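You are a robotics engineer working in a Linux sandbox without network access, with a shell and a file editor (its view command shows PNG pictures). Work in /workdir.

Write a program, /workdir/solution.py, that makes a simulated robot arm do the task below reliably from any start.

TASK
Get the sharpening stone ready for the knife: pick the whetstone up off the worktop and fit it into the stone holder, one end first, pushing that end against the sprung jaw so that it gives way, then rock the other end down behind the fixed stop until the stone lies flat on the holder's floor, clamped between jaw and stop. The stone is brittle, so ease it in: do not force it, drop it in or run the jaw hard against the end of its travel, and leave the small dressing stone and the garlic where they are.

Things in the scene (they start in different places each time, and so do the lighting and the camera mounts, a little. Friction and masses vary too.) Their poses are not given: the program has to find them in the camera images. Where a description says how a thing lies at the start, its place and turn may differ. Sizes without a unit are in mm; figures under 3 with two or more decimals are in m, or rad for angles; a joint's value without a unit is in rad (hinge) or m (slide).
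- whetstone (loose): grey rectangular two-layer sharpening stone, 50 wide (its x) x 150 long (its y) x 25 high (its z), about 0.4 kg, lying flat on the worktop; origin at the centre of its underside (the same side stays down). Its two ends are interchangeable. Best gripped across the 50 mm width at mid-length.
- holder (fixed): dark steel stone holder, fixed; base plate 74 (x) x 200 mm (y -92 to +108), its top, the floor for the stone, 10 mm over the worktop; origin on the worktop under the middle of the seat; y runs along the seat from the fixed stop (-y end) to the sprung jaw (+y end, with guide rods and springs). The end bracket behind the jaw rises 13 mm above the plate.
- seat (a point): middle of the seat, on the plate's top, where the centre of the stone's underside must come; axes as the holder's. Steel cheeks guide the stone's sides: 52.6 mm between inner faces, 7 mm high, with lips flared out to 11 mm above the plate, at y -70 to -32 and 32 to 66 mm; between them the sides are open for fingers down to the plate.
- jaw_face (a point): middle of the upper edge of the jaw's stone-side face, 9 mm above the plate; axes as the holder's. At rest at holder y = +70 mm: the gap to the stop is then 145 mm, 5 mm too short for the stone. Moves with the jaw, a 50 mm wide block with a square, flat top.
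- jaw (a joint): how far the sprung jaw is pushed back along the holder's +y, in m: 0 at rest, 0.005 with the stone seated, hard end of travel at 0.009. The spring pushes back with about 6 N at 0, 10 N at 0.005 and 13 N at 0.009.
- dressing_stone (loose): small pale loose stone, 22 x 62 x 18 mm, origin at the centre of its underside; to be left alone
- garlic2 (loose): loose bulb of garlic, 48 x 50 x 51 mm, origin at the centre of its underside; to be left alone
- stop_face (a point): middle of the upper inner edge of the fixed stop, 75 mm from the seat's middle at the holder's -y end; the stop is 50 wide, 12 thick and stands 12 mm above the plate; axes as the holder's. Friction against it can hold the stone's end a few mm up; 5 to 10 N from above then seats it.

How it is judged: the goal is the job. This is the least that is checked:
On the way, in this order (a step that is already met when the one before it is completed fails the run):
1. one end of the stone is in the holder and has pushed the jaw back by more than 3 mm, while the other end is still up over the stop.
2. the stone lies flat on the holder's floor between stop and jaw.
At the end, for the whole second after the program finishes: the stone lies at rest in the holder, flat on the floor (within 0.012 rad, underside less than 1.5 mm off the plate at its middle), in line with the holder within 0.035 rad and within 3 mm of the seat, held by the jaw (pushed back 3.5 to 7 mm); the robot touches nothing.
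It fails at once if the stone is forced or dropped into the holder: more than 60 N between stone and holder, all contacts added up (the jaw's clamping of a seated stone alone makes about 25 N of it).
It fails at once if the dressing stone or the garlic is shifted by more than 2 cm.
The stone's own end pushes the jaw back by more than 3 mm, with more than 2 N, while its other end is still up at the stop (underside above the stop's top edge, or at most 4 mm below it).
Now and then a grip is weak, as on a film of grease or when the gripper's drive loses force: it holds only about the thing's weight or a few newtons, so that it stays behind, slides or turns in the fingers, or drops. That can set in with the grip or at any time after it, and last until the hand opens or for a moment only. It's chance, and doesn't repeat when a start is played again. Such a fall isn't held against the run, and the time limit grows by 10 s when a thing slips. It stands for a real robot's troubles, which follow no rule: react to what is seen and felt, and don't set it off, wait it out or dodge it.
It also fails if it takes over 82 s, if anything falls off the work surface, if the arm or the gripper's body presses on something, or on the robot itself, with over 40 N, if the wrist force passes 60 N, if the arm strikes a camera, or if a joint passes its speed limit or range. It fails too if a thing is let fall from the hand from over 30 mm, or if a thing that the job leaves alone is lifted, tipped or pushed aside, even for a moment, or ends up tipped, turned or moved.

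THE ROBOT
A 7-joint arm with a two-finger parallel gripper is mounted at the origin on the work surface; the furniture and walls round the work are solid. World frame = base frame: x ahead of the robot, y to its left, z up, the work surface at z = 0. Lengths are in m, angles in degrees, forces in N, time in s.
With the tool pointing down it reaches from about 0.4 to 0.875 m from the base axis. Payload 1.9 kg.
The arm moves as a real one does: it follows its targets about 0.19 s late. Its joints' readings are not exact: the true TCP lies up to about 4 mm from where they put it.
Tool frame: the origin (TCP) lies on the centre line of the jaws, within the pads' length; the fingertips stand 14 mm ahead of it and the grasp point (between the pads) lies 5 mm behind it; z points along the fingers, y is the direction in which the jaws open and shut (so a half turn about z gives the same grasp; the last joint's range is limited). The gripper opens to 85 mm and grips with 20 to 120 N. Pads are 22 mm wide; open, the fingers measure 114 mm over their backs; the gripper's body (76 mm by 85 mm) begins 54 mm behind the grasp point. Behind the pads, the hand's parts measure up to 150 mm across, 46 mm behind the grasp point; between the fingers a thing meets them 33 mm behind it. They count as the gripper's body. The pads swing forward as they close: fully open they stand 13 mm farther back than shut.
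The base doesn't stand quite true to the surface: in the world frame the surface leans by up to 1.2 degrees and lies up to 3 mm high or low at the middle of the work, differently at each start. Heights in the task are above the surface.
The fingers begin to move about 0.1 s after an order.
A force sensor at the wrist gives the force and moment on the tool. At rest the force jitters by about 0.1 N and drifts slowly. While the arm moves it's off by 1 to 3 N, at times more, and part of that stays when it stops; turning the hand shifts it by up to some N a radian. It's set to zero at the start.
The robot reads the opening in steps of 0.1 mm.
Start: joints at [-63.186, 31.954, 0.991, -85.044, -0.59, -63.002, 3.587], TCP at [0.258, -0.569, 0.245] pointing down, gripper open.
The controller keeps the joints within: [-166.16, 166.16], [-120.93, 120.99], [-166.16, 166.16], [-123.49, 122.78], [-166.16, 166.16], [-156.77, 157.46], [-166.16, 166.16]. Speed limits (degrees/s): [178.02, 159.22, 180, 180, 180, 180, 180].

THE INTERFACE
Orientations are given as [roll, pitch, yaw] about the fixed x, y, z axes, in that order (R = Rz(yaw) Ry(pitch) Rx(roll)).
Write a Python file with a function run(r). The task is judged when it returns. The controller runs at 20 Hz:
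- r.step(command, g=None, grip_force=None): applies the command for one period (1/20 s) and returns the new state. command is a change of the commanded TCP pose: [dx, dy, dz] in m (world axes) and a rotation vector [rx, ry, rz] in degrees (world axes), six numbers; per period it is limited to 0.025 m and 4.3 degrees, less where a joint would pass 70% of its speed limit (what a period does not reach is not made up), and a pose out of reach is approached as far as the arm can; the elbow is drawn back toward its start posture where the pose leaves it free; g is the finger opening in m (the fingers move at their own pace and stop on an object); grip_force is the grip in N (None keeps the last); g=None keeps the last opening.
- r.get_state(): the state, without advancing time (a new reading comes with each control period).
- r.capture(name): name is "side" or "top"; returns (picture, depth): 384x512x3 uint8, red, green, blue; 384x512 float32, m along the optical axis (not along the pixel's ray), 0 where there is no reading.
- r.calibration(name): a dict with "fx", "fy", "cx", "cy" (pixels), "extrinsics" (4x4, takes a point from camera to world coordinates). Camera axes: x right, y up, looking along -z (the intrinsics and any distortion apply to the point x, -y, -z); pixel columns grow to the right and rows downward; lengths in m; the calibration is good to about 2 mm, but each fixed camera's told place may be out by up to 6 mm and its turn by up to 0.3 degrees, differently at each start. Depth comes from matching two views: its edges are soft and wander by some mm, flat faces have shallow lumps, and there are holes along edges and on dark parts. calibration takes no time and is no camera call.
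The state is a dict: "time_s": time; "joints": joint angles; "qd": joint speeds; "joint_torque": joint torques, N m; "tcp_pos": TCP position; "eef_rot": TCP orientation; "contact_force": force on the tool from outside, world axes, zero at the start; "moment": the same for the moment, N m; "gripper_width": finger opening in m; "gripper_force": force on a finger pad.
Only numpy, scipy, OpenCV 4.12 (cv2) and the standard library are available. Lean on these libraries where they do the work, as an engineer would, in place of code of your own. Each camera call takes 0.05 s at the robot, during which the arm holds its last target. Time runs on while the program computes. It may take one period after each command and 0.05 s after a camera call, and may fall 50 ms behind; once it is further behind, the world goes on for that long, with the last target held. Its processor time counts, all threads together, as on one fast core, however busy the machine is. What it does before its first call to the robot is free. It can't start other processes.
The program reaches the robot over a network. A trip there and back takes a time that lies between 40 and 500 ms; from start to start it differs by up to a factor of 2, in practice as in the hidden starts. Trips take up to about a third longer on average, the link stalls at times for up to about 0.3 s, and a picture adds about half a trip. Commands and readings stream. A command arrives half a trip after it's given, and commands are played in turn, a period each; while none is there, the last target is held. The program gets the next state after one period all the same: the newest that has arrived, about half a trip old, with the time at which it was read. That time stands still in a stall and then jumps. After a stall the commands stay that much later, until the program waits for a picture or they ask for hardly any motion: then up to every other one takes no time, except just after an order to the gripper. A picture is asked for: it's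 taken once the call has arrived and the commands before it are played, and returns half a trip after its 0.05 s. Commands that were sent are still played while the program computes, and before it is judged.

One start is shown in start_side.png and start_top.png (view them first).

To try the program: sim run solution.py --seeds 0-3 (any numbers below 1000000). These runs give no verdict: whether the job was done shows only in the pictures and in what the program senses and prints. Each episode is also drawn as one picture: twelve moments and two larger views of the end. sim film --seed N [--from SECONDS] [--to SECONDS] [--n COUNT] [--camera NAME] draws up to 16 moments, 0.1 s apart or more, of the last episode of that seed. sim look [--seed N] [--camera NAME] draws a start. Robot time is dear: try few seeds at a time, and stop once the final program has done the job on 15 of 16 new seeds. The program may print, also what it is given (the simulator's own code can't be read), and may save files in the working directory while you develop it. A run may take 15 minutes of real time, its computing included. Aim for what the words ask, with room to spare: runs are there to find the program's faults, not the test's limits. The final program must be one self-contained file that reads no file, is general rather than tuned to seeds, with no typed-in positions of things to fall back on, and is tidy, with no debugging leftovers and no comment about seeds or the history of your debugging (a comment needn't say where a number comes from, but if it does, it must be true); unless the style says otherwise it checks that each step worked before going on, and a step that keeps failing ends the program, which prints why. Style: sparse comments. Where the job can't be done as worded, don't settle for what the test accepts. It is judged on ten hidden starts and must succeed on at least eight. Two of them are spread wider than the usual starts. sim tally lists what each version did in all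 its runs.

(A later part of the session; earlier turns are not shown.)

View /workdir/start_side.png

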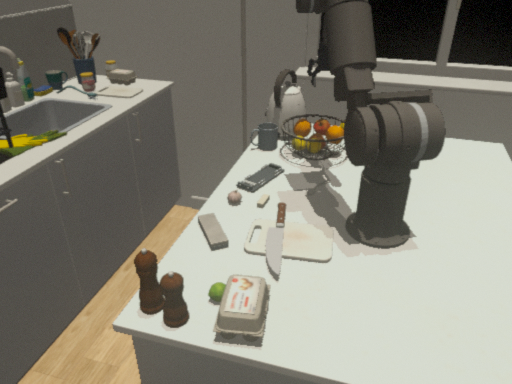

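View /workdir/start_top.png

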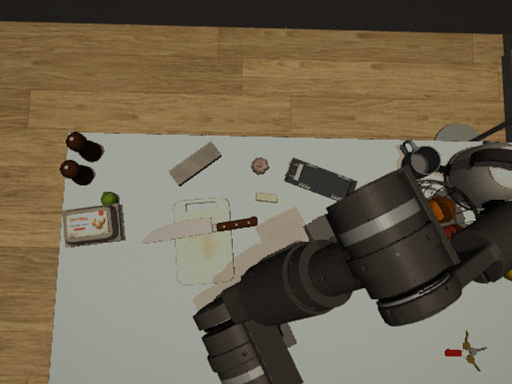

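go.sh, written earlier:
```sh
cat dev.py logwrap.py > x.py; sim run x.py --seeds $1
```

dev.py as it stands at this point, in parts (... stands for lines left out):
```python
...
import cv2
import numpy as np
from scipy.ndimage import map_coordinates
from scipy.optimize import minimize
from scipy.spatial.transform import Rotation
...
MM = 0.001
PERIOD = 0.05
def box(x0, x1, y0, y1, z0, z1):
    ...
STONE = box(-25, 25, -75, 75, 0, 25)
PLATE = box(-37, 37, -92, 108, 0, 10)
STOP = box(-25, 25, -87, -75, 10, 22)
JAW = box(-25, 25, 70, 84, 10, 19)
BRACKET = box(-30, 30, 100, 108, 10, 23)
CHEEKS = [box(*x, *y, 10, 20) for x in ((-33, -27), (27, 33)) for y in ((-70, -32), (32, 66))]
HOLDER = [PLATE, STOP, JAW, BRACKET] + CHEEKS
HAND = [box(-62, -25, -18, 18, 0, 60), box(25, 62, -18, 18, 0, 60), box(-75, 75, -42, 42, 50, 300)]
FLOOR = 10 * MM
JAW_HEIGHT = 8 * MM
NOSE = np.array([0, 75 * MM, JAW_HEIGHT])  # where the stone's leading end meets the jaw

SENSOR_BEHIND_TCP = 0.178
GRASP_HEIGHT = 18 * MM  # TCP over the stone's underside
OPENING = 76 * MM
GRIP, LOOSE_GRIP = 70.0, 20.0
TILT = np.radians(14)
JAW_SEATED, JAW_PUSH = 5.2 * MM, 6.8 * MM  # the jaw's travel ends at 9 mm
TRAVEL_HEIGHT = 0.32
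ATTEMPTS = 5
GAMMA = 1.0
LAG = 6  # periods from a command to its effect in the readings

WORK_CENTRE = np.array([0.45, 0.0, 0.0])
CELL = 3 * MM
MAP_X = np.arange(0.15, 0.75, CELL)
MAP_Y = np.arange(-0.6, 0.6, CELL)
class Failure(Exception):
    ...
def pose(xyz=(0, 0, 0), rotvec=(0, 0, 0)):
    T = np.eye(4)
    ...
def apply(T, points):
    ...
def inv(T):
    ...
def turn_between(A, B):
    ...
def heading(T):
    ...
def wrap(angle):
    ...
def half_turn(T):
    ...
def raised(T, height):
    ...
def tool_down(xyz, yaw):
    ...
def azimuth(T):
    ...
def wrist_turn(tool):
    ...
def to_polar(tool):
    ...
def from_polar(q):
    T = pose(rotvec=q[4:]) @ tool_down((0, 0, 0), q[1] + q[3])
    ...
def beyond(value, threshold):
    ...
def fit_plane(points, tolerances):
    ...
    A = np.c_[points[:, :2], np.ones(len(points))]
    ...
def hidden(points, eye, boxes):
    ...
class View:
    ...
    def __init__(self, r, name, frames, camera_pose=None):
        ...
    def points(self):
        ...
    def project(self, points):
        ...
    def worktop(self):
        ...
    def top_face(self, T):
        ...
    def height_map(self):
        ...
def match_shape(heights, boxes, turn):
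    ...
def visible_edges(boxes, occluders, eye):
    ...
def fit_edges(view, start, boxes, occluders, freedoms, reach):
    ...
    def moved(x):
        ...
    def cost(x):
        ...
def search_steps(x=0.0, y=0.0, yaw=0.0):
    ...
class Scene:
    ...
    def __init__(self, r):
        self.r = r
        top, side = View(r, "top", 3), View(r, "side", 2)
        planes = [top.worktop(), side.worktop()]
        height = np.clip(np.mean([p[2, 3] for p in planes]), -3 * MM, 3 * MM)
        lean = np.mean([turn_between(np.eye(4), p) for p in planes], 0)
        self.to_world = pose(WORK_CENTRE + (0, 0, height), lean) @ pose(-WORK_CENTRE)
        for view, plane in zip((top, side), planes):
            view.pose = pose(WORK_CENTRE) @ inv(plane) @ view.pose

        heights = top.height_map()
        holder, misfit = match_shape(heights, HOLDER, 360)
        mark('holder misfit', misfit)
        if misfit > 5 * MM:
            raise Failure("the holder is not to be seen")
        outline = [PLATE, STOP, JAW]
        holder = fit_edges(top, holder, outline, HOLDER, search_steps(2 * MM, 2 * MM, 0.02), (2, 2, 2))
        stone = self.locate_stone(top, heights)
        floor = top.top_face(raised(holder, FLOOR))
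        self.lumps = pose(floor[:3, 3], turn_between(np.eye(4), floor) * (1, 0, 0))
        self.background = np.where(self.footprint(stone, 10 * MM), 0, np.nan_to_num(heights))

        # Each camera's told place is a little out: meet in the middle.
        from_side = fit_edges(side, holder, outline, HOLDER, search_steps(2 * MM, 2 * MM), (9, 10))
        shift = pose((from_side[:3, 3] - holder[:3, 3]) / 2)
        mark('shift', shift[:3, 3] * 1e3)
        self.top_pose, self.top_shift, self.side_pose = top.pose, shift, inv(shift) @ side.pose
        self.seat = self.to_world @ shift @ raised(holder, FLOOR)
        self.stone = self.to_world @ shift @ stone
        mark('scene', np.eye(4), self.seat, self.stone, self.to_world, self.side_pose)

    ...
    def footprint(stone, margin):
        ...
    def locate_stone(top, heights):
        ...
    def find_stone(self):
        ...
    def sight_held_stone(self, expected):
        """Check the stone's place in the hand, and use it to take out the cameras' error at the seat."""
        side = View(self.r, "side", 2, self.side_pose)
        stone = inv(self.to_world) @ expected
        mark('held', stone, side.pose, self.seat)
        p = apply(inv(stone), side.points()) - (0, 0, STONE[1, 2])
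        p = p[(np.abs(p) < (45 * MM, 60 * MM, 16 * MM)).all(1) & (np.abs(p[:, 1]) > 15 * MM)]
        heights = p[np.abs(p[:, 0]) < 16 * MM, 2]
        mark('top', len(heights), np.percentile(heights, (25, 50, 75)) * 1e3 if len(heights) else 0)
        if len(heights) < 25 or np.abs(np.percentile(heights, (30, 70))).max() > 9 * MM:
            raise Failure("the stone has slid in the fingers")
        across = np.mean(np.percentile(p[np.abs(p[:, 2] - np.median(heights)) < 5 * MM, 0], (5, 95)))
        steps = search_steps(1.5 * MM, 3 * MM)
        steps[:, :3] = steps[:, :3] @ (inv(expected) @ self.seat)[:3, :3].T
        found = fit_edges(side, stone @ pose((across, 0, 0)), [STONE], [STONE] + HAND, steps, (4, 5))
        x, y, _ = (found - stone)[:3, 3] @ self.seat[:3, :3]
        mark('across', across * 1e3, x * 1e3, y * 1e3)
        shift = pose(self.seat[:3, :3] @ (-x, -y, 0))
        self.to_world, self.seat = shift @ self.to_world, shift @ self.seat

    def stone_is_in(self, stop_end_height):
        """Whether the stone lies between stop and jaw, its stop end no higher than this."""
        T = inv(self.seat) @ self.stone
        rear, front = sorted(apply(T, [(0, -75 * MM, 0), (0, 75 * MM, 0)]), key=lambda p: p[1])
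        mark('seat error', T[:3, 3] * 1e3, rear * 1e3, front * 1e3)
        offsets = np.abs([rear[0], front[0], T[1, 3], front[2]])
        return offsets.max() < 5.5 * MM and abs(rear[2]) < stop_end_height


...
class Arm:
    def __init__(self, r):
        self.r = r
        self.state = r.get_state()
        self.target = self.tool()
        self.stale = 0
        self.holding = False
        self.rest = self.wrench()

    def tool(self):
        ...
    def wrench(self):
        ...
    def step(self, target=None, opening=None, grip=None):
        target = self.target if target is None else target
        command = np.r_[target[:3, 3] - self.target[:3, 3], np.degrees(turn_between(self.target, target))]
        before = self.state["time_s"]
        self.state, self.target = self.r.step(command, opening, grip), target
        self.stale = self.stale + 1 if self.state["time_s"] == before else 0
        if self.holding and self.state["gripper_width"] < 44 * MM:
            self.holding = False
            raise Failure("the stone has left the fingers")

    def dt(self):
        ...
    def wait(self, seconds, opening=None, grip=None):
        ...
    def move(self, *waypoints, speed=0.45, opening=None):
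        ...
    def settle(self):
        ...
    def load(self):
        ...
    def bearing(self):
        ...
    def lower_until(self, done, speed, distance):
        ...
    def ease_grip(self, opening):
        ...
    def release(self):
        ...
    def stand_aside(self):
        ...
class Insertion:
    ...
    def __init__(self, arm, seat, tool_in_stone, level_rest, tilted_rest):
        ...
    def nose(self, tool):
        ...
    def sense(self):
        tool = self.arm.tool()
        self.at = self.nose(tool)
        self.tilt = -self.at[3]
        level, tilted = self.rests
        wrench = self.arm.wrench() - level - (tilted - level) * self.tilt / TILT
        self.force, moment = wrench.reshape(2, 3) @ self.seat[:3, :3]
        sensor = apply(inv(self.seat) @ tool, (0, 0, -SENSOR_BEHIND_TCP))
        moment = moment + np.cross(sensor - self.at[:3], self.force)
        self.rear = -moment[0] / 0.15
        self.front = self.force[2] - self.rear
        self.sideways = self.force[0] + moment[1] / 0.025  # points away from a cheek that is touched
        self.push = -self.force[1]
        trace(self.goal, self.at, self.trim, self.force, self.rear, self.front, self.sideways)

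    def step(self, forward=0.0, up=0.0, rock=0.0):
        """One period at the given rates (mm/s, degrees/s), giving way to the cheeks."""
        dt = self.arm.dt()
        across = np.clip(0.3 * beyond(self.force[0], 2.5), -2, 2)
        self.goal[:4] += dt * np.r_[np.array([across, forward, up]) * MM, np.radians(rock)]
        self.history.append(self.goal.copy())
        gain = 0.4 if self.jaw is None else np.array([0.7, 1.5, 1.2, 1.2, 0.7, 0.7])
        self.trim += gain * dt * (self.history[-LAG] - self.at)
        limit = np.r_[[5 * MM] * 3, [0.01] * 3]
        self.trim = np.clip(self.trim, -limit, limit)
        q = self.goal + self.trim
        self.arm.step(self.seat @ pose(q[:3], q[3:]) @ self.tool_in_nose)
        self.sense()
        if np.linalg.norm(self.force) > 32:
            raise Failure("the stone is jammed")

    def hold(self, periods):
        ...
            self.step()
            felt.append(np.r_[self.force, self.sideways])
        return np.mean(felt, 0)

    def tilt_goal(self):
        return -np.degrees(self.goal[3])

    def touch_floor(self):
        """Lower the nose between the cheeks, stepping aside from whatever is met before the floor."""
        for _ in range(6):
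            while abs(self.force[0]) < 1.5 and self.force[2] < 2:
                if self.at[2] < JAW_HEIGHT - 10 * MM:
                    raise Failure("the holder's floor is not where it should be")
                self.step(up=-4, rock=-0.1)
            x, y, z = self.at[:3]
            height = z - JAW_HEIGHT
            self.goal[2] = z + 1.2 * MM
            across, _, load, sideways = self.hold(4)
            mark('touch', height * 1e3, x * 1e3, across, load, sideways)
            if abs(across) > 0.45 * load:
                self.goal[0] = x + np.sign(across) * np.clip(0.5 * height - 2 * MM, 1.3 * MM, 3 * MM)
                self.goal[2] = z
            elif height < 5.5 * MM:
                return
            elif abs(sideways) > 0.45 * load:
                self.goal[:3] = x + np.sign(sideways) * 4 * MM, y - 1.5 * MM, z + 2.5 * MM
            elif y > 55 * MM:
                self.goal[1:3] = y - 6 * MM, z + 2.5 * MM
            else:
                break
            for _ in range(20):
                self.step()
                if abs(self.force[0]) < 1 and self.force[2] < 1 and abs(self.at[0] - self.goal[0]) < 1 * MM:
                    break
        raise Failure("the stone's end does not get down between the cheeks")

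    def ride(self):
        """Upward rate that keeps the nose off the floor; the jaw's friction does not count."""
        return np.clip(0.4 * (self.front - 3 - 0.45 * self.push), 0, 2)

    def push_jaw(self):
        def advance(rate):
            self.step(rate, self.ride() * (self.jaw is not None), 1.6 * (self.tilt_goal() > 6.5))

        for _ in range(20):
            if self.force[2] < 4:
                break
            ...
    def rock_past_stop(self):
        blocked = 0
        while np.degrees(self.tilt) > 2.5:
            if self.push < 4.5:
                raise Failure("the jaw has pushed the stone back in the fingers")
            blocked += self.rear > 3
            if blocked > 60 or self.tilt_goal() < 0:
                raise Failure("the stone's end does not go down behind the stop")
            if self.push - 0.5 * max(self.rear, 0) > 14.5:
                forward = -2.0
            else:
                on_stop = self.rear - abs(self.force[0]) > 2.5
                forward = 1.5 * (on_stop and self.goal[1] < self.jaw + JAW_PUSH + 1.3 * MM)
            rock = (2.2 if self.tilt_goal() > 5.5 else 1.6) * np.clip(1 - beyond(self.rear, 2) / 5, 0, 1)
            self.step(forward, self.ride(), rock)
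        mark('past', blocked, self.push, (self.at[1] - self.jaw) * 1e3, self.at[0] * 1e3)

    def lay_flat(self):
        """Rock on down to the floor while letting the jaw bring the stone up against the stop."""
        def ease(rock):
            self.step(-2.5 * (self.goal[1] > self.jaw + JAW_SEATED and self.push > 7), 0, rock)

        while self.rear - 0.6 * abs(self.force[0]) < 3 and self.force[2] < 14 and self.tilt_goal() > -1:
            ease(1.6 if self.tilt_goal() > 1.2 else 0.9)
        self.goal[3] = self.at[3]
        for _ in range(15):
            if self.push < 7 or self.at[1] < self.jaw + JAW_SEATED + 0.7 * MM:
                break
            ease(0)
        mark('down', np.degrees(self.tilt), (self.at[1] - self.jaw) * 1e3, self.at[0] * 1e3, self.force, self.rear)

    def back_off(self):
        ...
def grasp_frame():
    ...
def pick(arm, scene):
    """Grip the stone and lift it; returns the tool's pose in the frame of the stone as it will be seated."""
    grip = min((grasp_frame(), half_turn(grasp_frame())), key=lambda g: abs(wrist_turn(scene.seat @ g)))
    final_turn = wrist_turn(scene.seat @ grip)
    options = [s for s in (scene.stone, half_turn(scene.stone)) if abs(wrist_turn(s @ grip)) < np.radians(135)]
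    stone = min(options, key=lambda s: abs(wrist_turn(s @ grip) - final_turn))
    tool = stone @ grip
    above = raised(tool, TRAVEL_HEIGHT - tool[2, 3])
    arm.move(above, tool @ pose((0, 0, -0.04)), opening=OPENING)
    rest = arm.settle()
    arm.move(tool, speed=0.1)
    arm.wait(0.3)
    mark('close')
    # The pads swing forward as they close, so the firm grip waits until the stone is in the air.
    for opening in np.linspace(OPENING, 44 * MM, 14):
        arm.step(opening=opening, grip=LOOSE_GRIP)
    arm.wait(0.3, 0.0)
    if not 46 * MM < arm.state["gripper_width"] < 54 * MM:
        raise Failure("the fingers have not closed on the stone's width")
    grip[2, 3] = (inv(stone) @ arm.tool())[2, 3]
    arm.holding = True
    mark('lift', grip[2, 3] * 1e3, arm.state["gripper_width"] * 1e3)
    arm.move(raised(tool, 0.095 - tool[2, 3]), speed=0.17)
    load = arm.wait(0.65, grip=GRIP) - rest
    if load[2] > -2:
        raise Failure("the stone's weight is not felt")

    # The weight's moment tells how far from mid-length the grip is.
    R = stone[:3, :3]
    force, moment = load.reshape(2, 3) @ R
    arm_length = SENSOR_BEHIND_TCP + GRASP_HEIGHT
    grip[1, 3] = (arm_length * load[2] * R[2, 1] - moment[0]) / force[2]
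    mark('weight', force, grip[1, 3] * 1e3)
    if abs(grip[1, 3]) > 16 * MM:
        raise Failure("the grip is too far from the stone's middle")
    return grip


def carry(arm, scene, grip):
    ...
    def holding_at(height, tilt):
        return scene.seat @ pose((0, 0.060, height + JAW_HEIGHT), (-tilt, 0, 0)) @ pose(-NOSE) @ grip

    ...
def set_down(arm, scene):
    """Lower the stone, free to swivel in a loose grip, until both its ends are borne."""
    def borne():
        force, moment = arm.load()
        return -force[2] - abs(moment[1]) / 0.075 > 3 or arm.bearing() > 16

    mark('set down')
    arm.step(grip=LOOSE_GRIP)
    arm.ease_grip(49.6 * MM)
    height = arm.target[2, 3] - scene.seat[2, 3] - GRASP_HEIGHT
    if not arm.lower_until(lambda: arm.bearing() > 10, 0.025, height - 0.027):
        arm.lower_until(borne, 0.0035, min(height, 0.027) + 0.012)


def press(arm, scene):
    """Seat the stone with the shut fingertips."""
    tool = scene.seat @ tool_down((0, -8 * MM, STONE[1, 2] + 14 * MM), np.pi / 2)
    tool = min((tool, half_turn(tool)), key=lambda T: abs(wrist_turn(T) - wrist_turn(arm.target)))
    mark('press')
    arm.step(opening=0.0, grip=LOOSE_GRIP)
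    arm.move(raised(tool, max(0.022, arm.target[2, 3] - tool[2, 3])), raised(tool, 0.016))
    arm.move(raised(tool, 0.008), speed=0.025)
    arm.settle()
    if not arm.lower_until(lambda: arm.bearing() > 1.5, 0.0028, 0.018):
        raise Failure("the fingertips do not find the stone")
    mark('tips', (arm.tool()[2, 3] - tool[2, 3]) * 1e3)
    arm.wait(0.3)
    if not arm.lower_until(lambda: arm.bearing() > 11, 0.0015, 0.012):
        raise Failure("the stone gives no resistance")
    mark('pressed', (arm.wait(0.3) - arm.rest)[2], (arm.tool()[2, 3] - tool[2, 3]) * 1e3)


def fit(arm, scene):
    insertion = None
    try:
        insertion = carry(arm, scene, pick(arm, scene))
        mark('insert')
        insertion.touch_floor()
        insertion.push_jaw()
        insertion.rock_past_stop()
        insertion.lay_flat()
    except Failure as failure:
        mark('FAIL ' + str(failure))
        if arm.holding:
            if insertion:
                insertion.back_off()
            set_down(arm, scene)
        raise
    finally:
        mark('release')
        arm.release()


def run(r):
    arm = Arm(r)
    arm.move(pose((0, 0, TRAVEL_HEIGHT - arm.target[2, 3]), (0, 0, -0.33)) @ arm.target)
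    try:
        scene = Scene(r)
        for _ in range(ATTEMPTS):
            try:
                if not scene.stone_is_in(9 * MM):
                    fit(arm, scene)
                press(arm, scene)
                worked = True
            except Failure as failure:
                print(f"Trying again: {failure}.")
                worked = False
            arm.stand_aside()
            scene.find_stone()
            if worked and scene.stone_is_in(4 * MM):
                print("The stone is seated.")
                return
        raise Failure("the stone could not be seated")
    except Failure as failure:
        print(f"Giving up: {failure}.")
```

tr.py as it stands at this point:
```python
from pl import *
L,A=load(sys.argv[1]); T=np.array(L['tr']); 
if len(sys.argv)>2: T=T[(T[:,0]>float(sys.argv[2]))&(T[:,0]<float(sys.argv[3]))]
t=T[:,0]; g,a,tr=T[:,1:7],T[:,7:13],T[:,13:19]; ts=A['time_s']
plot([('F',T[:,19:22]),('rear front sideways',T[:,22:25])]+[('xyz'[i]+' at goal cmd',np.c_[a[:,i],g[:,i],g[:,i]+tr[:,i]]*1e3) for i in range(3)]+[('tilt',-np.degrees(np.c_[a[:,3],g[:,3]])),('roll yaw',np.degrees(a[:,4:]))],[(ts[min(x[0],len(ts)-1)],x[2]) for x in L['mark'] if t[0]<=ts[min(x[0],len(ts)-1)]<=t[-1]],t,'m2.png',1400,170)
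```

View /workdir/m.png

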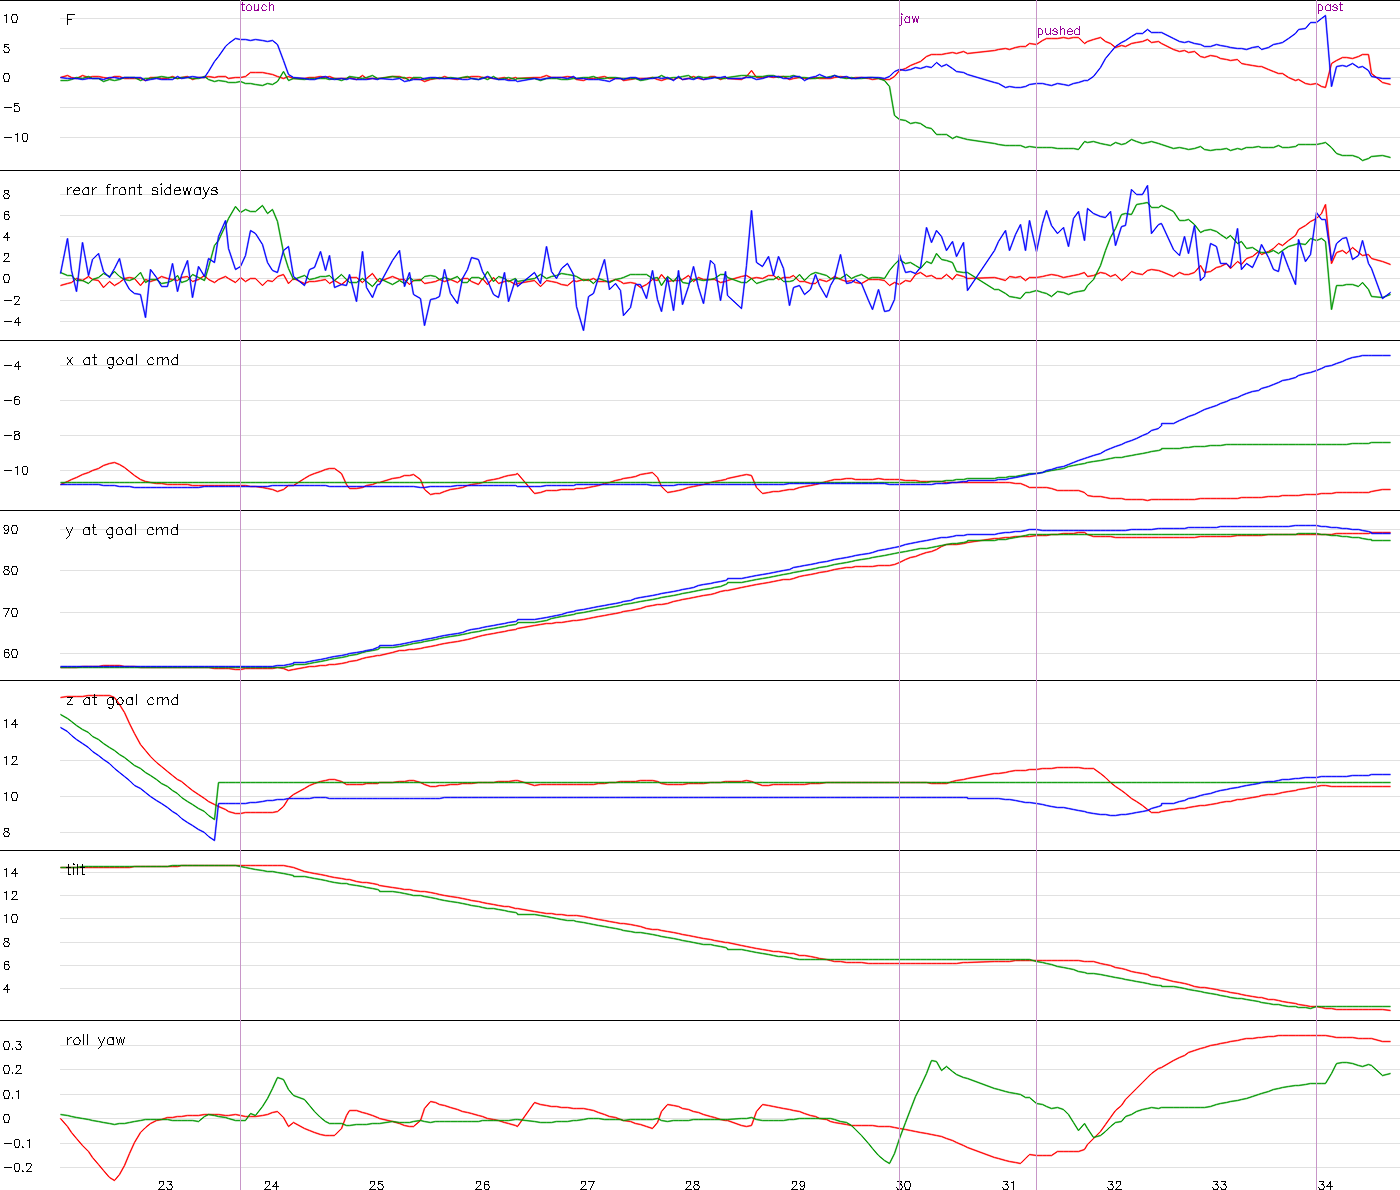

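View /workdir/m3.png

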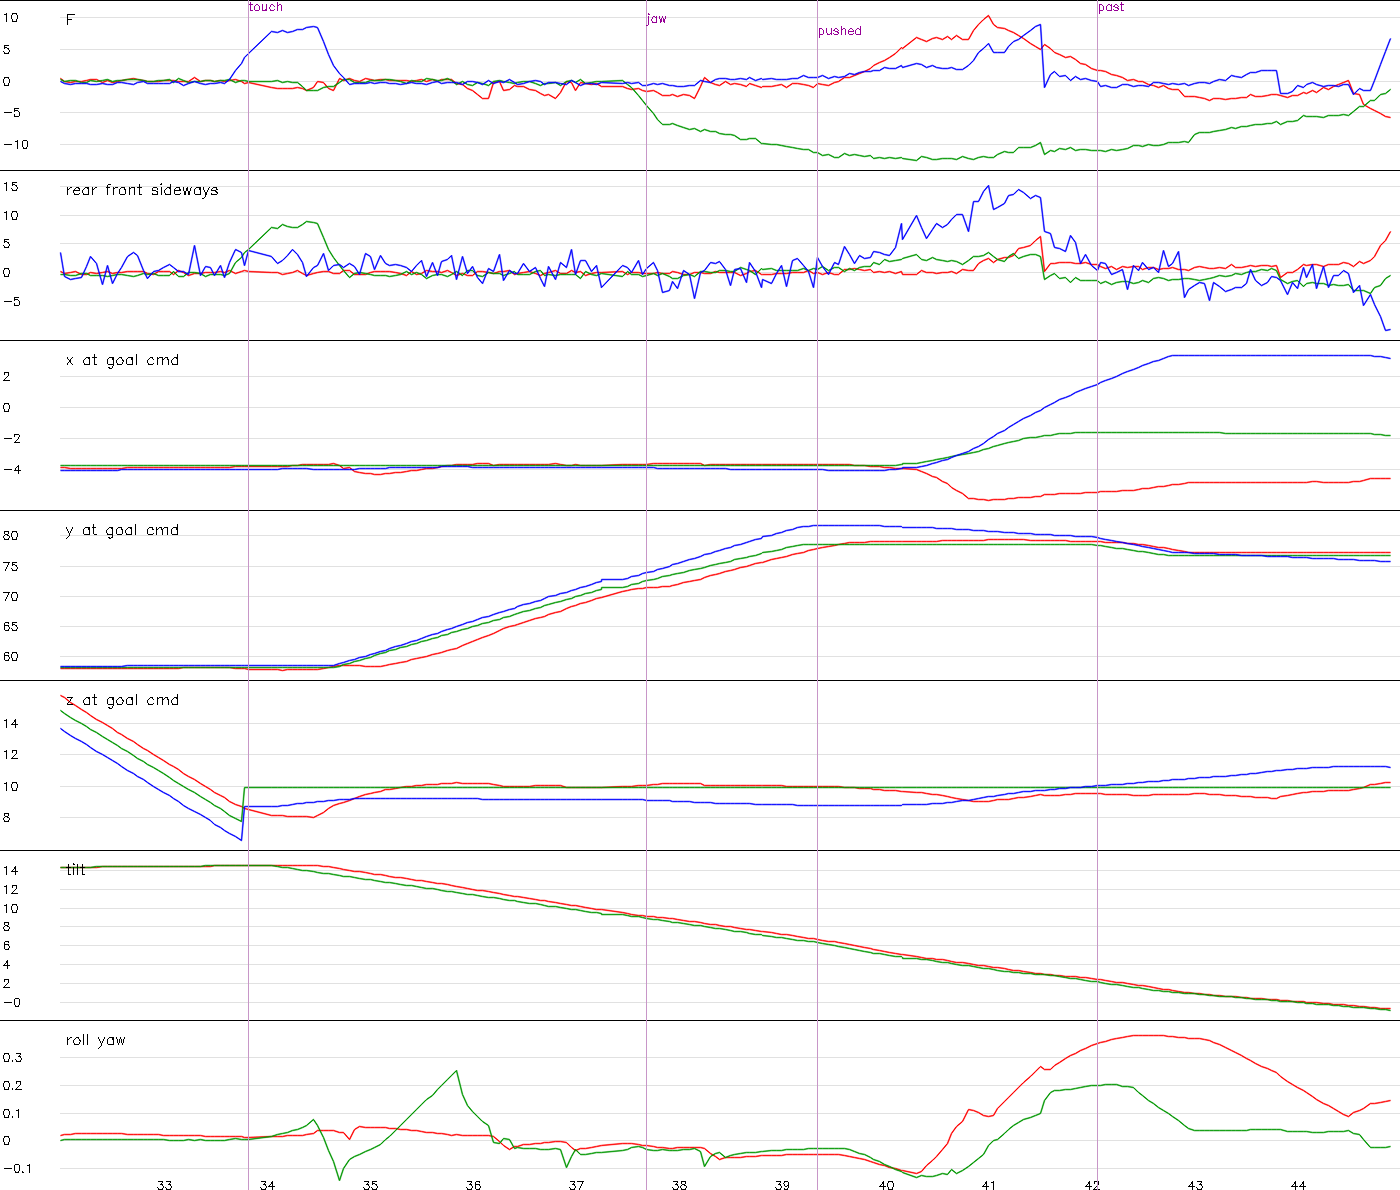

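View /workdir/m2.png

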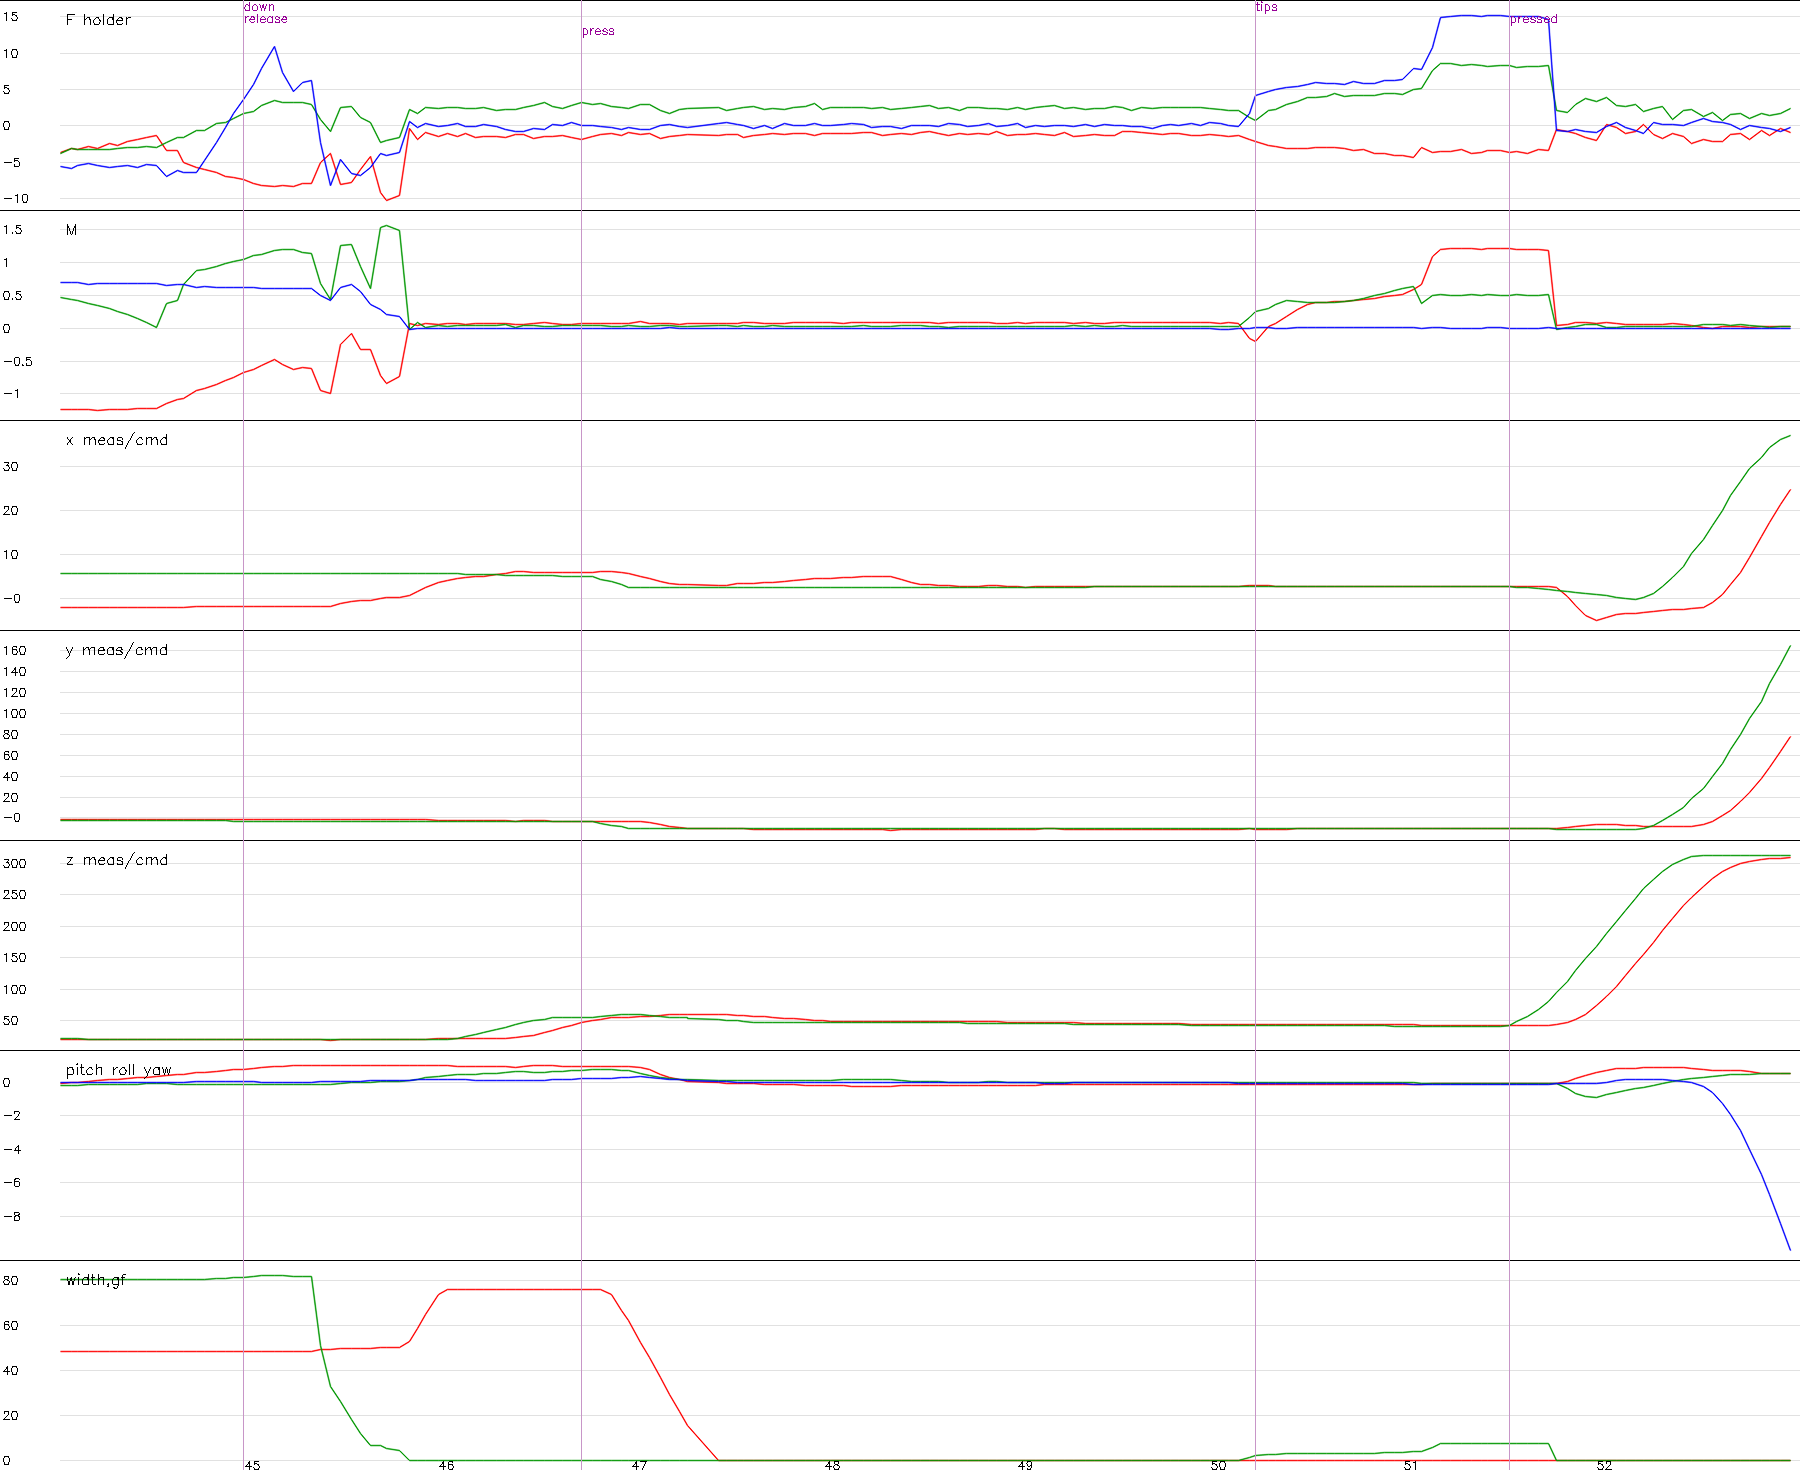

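```bash
cd /workdir; python3 - <<'E'
s=open('dev.py').read()
def between(a,b,new):
    global s
    i=s.index(a); j=s.index(b,i) if b else len(s); s=s[:i]+new+s[j:]
def rep(a,b):
    global s
    assert a in s,a
    s=s.replace(a,b)
between("        x, y, _ = (found - stone)","    def stone_is_in",'''        # Along the line of sight the picture says little: keep what lies across it.
        sideways = np.cross(side.pose[:3, 3] - stone[:3, 3], (0, 0, 1))
        sideways /= np.linalg.norm(sideways)
        error = (found - stone)[:3, 3] @ sideways
        mark('across', across * 1e3, *(error * sideways @ self.seat[:2, :2].T.T.__rmatmul__(np.eye(3)[:, :2]) * 1e3), sideways @ self.seat[:3, :3])
        if not self.seat_felt:
            self.recalibrate(-error * sideways)

    def recalibrate(self, offset):
        """Shift everything that the cameras place."""
        self.to_world, self.seat = pose(offset) @ self.to_world, pose(offset) @ self.seat

''')
rep("*(error * sideways @ self.seat[:2, :2].T.T.__rmatmul__(np.eye(3)[:, :2]) * 1e3)","*(error * sideways @ self.seat[:3, :2] * 1e3)")
rep("        mark('scene',","        self.seat_felt = False\n        mark('scene',")
rep('''            self.holding = False
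            self.ease_grip(50.5 * MM)''','''            self.holding = False
            self.step(self.tool())
            self.ease_grip(50.5 * MM)''')
between("    def touch_floor","    def ride",'''    def touch_floor(self):
        """Lower the nose between the cheeks, stepping aside from whatever is met before the floor."""
        for _ in range(7):
            while self.force[2] - 0.3 * abs(self.force[0]) < 1.7:
                if self.at[2] < JAW_HEIGHT - 6 * MM:
                    raise Failure("the holder's floor is not felt")
                self.step(up=-4, rock=-0.1)
            x, y, z = self.at[:3]
            self.goal[2] = z
            across, _, load, sideways = self.hold(4)
            mark('touch', (z - JAW_HEIGHT) * 1e3, x * 1e3, across, load, sideways)
            if load < 1.5:
                continue
            if abs(across) > 0.45 * load:  # on a flared lip
                self.goal[0] = x + np.sign(across) * 2 * MM
            elif z < JAW_HEIGHT + 5 * MM:
                self.goal[2] = z + 1 * MM
                return
            elif abs(sideways) > 0.45 * load:  # on top of a lip
                self.goal[:3] = x + np.sign(sideways) * 4 * MM, y - 1 * MM, z + 0.5 * MM
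            elif y > 53 * MM:  # on top of the jaw
                self.goal[1:3] = y - 7 * MM, z + 0.5 * MM
            else:
                break
            for _ in range(25):
                self.step()
                if self.force[2] < 1.5 and np.linalg.norm(self.at[:2] - self.goal[:2]) < 1.5 * MM:
                    break
        raise Failure("the stone's end does not get down between the cheeks")

    def rocking(self, rate):
        """The rate, slowed as the rear end meets something."""
        return rate * np.clip(1 - beyond(self.rear, 2) / 5, 0, 1)

''')
rep("1.6 * (self.tilt_goal() > 6.5))","self.rocking(1.6) * (self.tilt_goal() > 6.5))")
rep('''            rock = (2.2 if self.tilt_goal() > 5.5 else 1.6) * np.clip(1 - beyond(self.rear, 2) / 5, 0, 1)
            self.step(forward, self.ride(), rock)
''','''            self.step(forward, self.ride(), self.rocking(2.2 if self.tilt_goal() > 5.5 else 1.6))
''')
between("        while self.rear - 0.6 * abs","        self.goal[3] = self.at[3]",'''        for _ in range(90):
            low = np.degrees(self.tilt) < 1
            if (low and self.rear > 3) or self.force[2] > 16 or self.tilt_goal() < -1.3:
                break
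            ease(self.rocking(1.6 if self.tilt_goal() > 1 else 1.0))
''')
rep('''        self.history.append(self.goal.copy())
''','''        if across:
            self.goal[0] = np.clip(self.goal[0], self.at[0] - 4 * MM, self.at[0] + 4 * MM)
        self.history.append(self.goal.copy())
''') if False else None
rep("    grip[2, 3] = (inv(stone) @ arm.tool())[2, 3]\n","    grip[2, 3] = (inv(stone) @ arm.tool())[2, 3] + SAG\n")
rep("OPENING = 76","SAG = 1.3 * MM  # the stone hangs this much lower once it is lifted and the grip is tightened\nOPENING = 76")
rep("arm_length = SENSOR_BEHIND_TCP + GRASP_HEIGHT","arm_length = SENSOR_BEHIND_TCP + grip[2, 3] - STONE[1, 2] / 2")
rep("    if abs(grip[1, 3]) > 16 * MM:","    scene.recalibrate(-0.5 * grip[1, 3] * R[:, 1])\n    if abs(grip[1, 3]) > 17 * MM:")
rep("(0, 0.060,","(0, 0.059,")
rep("        insertion.push_jaw()\n","        scene.recalibrate(insertion.at[0] * scene.seat[:3, 0])\n        scene.seat_felt = True\n        insertion.push_jaw()\n")
rep("arm.bearing() > 11,","arm.bearing() > 10,")
rep("self.rear, self.front, self.sideways)","self.rear, self.front, self.sideways, moment[2])")
rep('''            arm.stand_aside()
''','''            if worked and arm.state["time_s"] > TIME_LIMIT - 7:
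                arm.move(raised(arm.target, 0.04))
                print("The stone is pressed home; no time is left for a last look.")
                return
            arm.stand_aside()
''')
rep("ATTEMPTS = 5","ATTEMPTS = 5\nTIME_LIMIT = 82.0")
open('dev.py','w').write(s)
E
sed -i "s/T\[:,22:25\])\]/T[:,22:25]),('Mz nose',T[:,25])]/" tr.py
sh go.sh 6-11 | grep -v -e misfit -e ' face ' -e ' close$' -e ' carry$' -e ' insert$' -e drawn
```

```text
seed 6: ran (43.5 s, 1.27 s of it while the program computed)
  peaks (forces smoothed over 0.04 s; joint_speed as a share of its limit): {'wrist_N': 27.55, 'joint_speed': 0.43}
  printed:
    0.9 shift [-2.53  5.51  0.  ]
    0.9 seat error [-60.76 365.06 -10.  ] [-59.43 290.07 -10.  ] [-62.09 440.04 -10.  ]
    10.1 lift 20.35 49.59
    11.5 weight [-0.1  -0.02 -3.47] 1.15
    14.0 top 100 [-6.53 -4.66 -2.93]
    14.0 across -1.45 1.53 0.73 [0.9  0.43 0.01]
    20.1 touch -0.21 0.47 0.13 3.85 3.1
    23.7 jaw 71.07 9.52 0.95
    25.1 pushed 11.0 7.14
    28.1 past 5 11.93 7.1 0.11
    29.0 down 0.84 6.01 0.32 [-3.6  -6.29 21.26] 9.79
    29.0 release
    31.1 press
    37.7 tips -3.19
    38.3 pressed 16.59 -3.39
    41.2 seat error [ 0.22  1.37 -0.37] [ -0.3  -73.62  -0.66] [ 7.300e-01  7.637e+01 -7.000e-02]
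    The stone is seated.
    log d/log_202359.pkl
seed 7: ran (43.9 s, 1.3 s of it while the program computed)
  peaks (forces smoothed over 0.04 s; joint_speed as a share of its limit): {'wrist_N': 13.24, 'joint_speed': 0.33}
  printed:
    0.9 shift [-0.88  1.8   0.  ]
    0.9 seat error [ -65.39 -341.6   -10.  ] [ -45.25 -413.85  -10.  ] [ -85.53 -269.36  -10.  ]
    10.3 lift 20.42 49.59
    11.9 weight [-0.17  0.02 -4.58] 1.51
    14.4 top 192 [-8.14 -5.3  -3.19]
    14.4 across 2.54 3.17 0.84 [ 0.97  0.25 -0.02]
    21.0 touch -1.31 0.0207 -0.22 4.51 2.0
    23.2 jaw 64.73 11.49 0.0248
    24.7 pushed 11.73 9.0
    28.2 past 0 11.02 6.97 -0.14
    30.5 down -0.33 5.01 -0.15 [-1.37 -9.71  4.48] 3.1
    30.5 release
    32.4 press
    38.2 tips -1.92
    38.8 pressed 13.2 -2.25
    41.6 seat error [ 0.26 -0.01 -0.64] [  0.88 -75.01  -0.52] [-0.35 74.99 -0.76]
    The stone is seated.
    log d/log_187184.pkl
seed 8: ran (50.48 s, 1.25 s of it while the program computed)
  peaks (forces smoothed over 0.04 s; joint_speed as a share of its limit): {'wrist_N': 26.73, 'joint_speed': 0.39}
  printed:
    0.9 shift [-2.1  -0.57  0.  ]
    0.9 seat error [-121.51  544.8   -10.  ] [-114.14  470.17  -10.  ] [-128.89  619.44  -10.  ]
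    10.4 lift 20.31 49.44
    11.9 weight [-0.12 -0.18 -4.27] -3.15
    15.2 top 93 [-3.15 -2.28 -0.19]
    15.2 across -0.91 -3.08 -1.28 [0.92 0.38 0.01]
    20.3 touch 4.11 0.63 -0.93 0.42 -1.27
    22.9 touch -3.53 -0.32 -7.46 5.38 -5.77
    24.3 touch -5.11 -1.81 0.74 10.48 3.24
    29.5 jaw 76.5 6.92 -2.81
    30.8 pushed 15.15 6.26
    33.3 past 0 11.04 4.53 -1.45
    35.0 down 0.2 2.63 -1.15 [  0.98 -10.49  10.51] 3.17
    35.0 release
    37.0 press
    44.4 tips -5.86
    45.0 pressed 14.49 -5.98
    48.1 seat error [0.7  0.24 0.64] [  0.65 -74.76   0.76] [ 0.75 75.24  0.51]
    The stone is seated.
    log d/log_183362.pkl
seed 9: ran (78.86 s, 1.54 s of it while the program computed)
  peaks (forces smoothed over 0.04 s; joint_speed as a share of its limit): {'wrist_N': 39.37, 'joint_speed': 0.32}
  printed:
    0.9 shift [-2.02  1.21  0.  ]
    0.9 seat error [-161.44 -350.53  -10.  ] [-174.82 -424.33  -10.  ] [-148.06 -276.74  -10.  ]
    9.5 lift 20.36 49.59
    10.9 weight [-0.05  0.16 -4.47] 1.64
    13.4 top 218 [2.35 3.51 4.74]
    13.4 across 8.95 8.74 1.77 [0.98 0.2  0.02]
    20.1 touch -2.46 0.2 0.13 4.37 -0.79
    23.6 jaw 70.09 9.36 0.86
    25.1 pushed 11.24 7.03
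    27.8 past 0 11.2 7.02 0.76
    29.7 down -0.05 5.17 0.74 [-0.92 -9.25  7.81] 3.02
    29.7 release
    31.6 press
    36.7 tips -0.19
    37.8 pressed 19.87 -0.61
    40.6 seat error [6.37 0.   0.38] [  6.15 -75.     0.7 ] [6.59e+00 7.50e+01 5.00e-02]
    40.6 seat error [6.37 0.   0.38] [  6.15 -75.     0.7 ] [6.59e+00 7.50e+01 5.00e-02]
    46.6 lift 18.51 49.74
    47.9 weight [-0.07  0.18 -4.52] -2.14
    49.4 top 239 [1.73 2.64 3.51]
    49.4 across 1.98 1.27 0.25 [0.98 0.19 0.02]
    55.6 touch -1.79 0.27 4.55 6.83 7.57
    57.1 touch -2.76 0.31 3.28 10.89 6.27
    60.5 jaw 69.87 9.69 2.8
    62.2 pushed 11.39 7.05
    64.8 past 0 11.01 6.97 2.21
    65.8 down 0.97 5.46 1.96 [ 1.14 -7.68 15.83] 10.69
    65.8 release
    67.7 press
    72.9 tips 0.0206
    73.9 pressed 15.97 -0.59
    76.7 seat error [ 1.34 -0.22  0.03] [  1.69 -75.22   0.34] [ 1.   74.78 -0.28]
    The stone is seated.
    log d/log_190997.pkl
seed 10: ran (45.37 s, 1.26 s of it while the program computed)
  peaks (forces smoothed over 0.04 s; joint_speed as a share of its limit): {'wrist_N': 15.07, 'joint_speed': 0.48}
  printed:
    0.9 shift [-0.12  4.86  0.  ]
    0.9 seat error [ 96.58 320.74 -10.  ] [ 91.13 245.94 -10.  ] [102.03 395.54 -10.  ]
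    10.4 lift 19.83 51.48
    11.8 weight [-0.02 -0.26 -4.91] 7.06
    14.4 top 115 [-5.32 -2.78  2.06]
    14.4 across 2.86 0.83 0.06 [1.   0.07 0.01]
    18.8 touch 7.72 -0.13 -5.12 4.23 -9.0
    22.5 touch -0.27 -3.51 -0.58 6.22 0.43
    25.5 jaw 67.44 10.06 -1.81
    27.1 pushed 11.45 7.63
    30.3 past 0 10.91 6.71 -1.94
    32.8 down -0.62 5.22 -2.08 [ 3.01 -3.6   5.62] 3.33
    32.8 release
    34.7 press
    39.5 tips 1.88
    40.1 pressed 11.67 1.39
    43.0 seat error [ 1.29 -0.57  0.26] [  3.27 -75.54   0.78] [-0.7  74.4  -0.25]
    The stone is seated.
    log d/log_206318.pkl
seed 11: ran (45.42 s, 1.27 s of it while the program computed)
  peaks (forces smoothed over 0.04 s; joint_speed as a share of its limit): {'wrist_N': 20.23, 'joint_speed': 0.39}
  printed:
    0.9 shift [8.78 4.75 0.  ]
    0.9 seat error [-148.49  515.5   -10.  ] [-81.9 481.  -10. ] [-215.08  550.01  -10.  ]
    10.5 lift 20.41 49.44
    11.9 weight [ 0.04 -0.07 -3.92] 0.75
    15.0 top 78 [-8.42 -6.62 -5.85]
    15.0 across 1.65 2.4 1.59 [ 0.83  0.55 -0.  ]
    21.9 touch -2.24 0.0239 -0.66 4.42 -2.16
    25.3 jaw 69.72 9.41 -0.06
    26.8 pushed 11.19 6.94
    29.5 past 0 12.18 6.86 0.12
    30.6 down 0.74 5.83 -0.07 [15.03 -8.94  9.65] 3.13
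    30.6 release
    32.6 press
    39.6 tips -4.07
    40.2 pressed 19.14 -4.14
    43.2 seat error [ 0.59  1.55 -0.19] [  1.21 -73.45   0.1 ] [-2.000e-02  7.654e+01 -4.800e-01]
    The stone is seated.
    log d/log_165528.pkl
6 run
```

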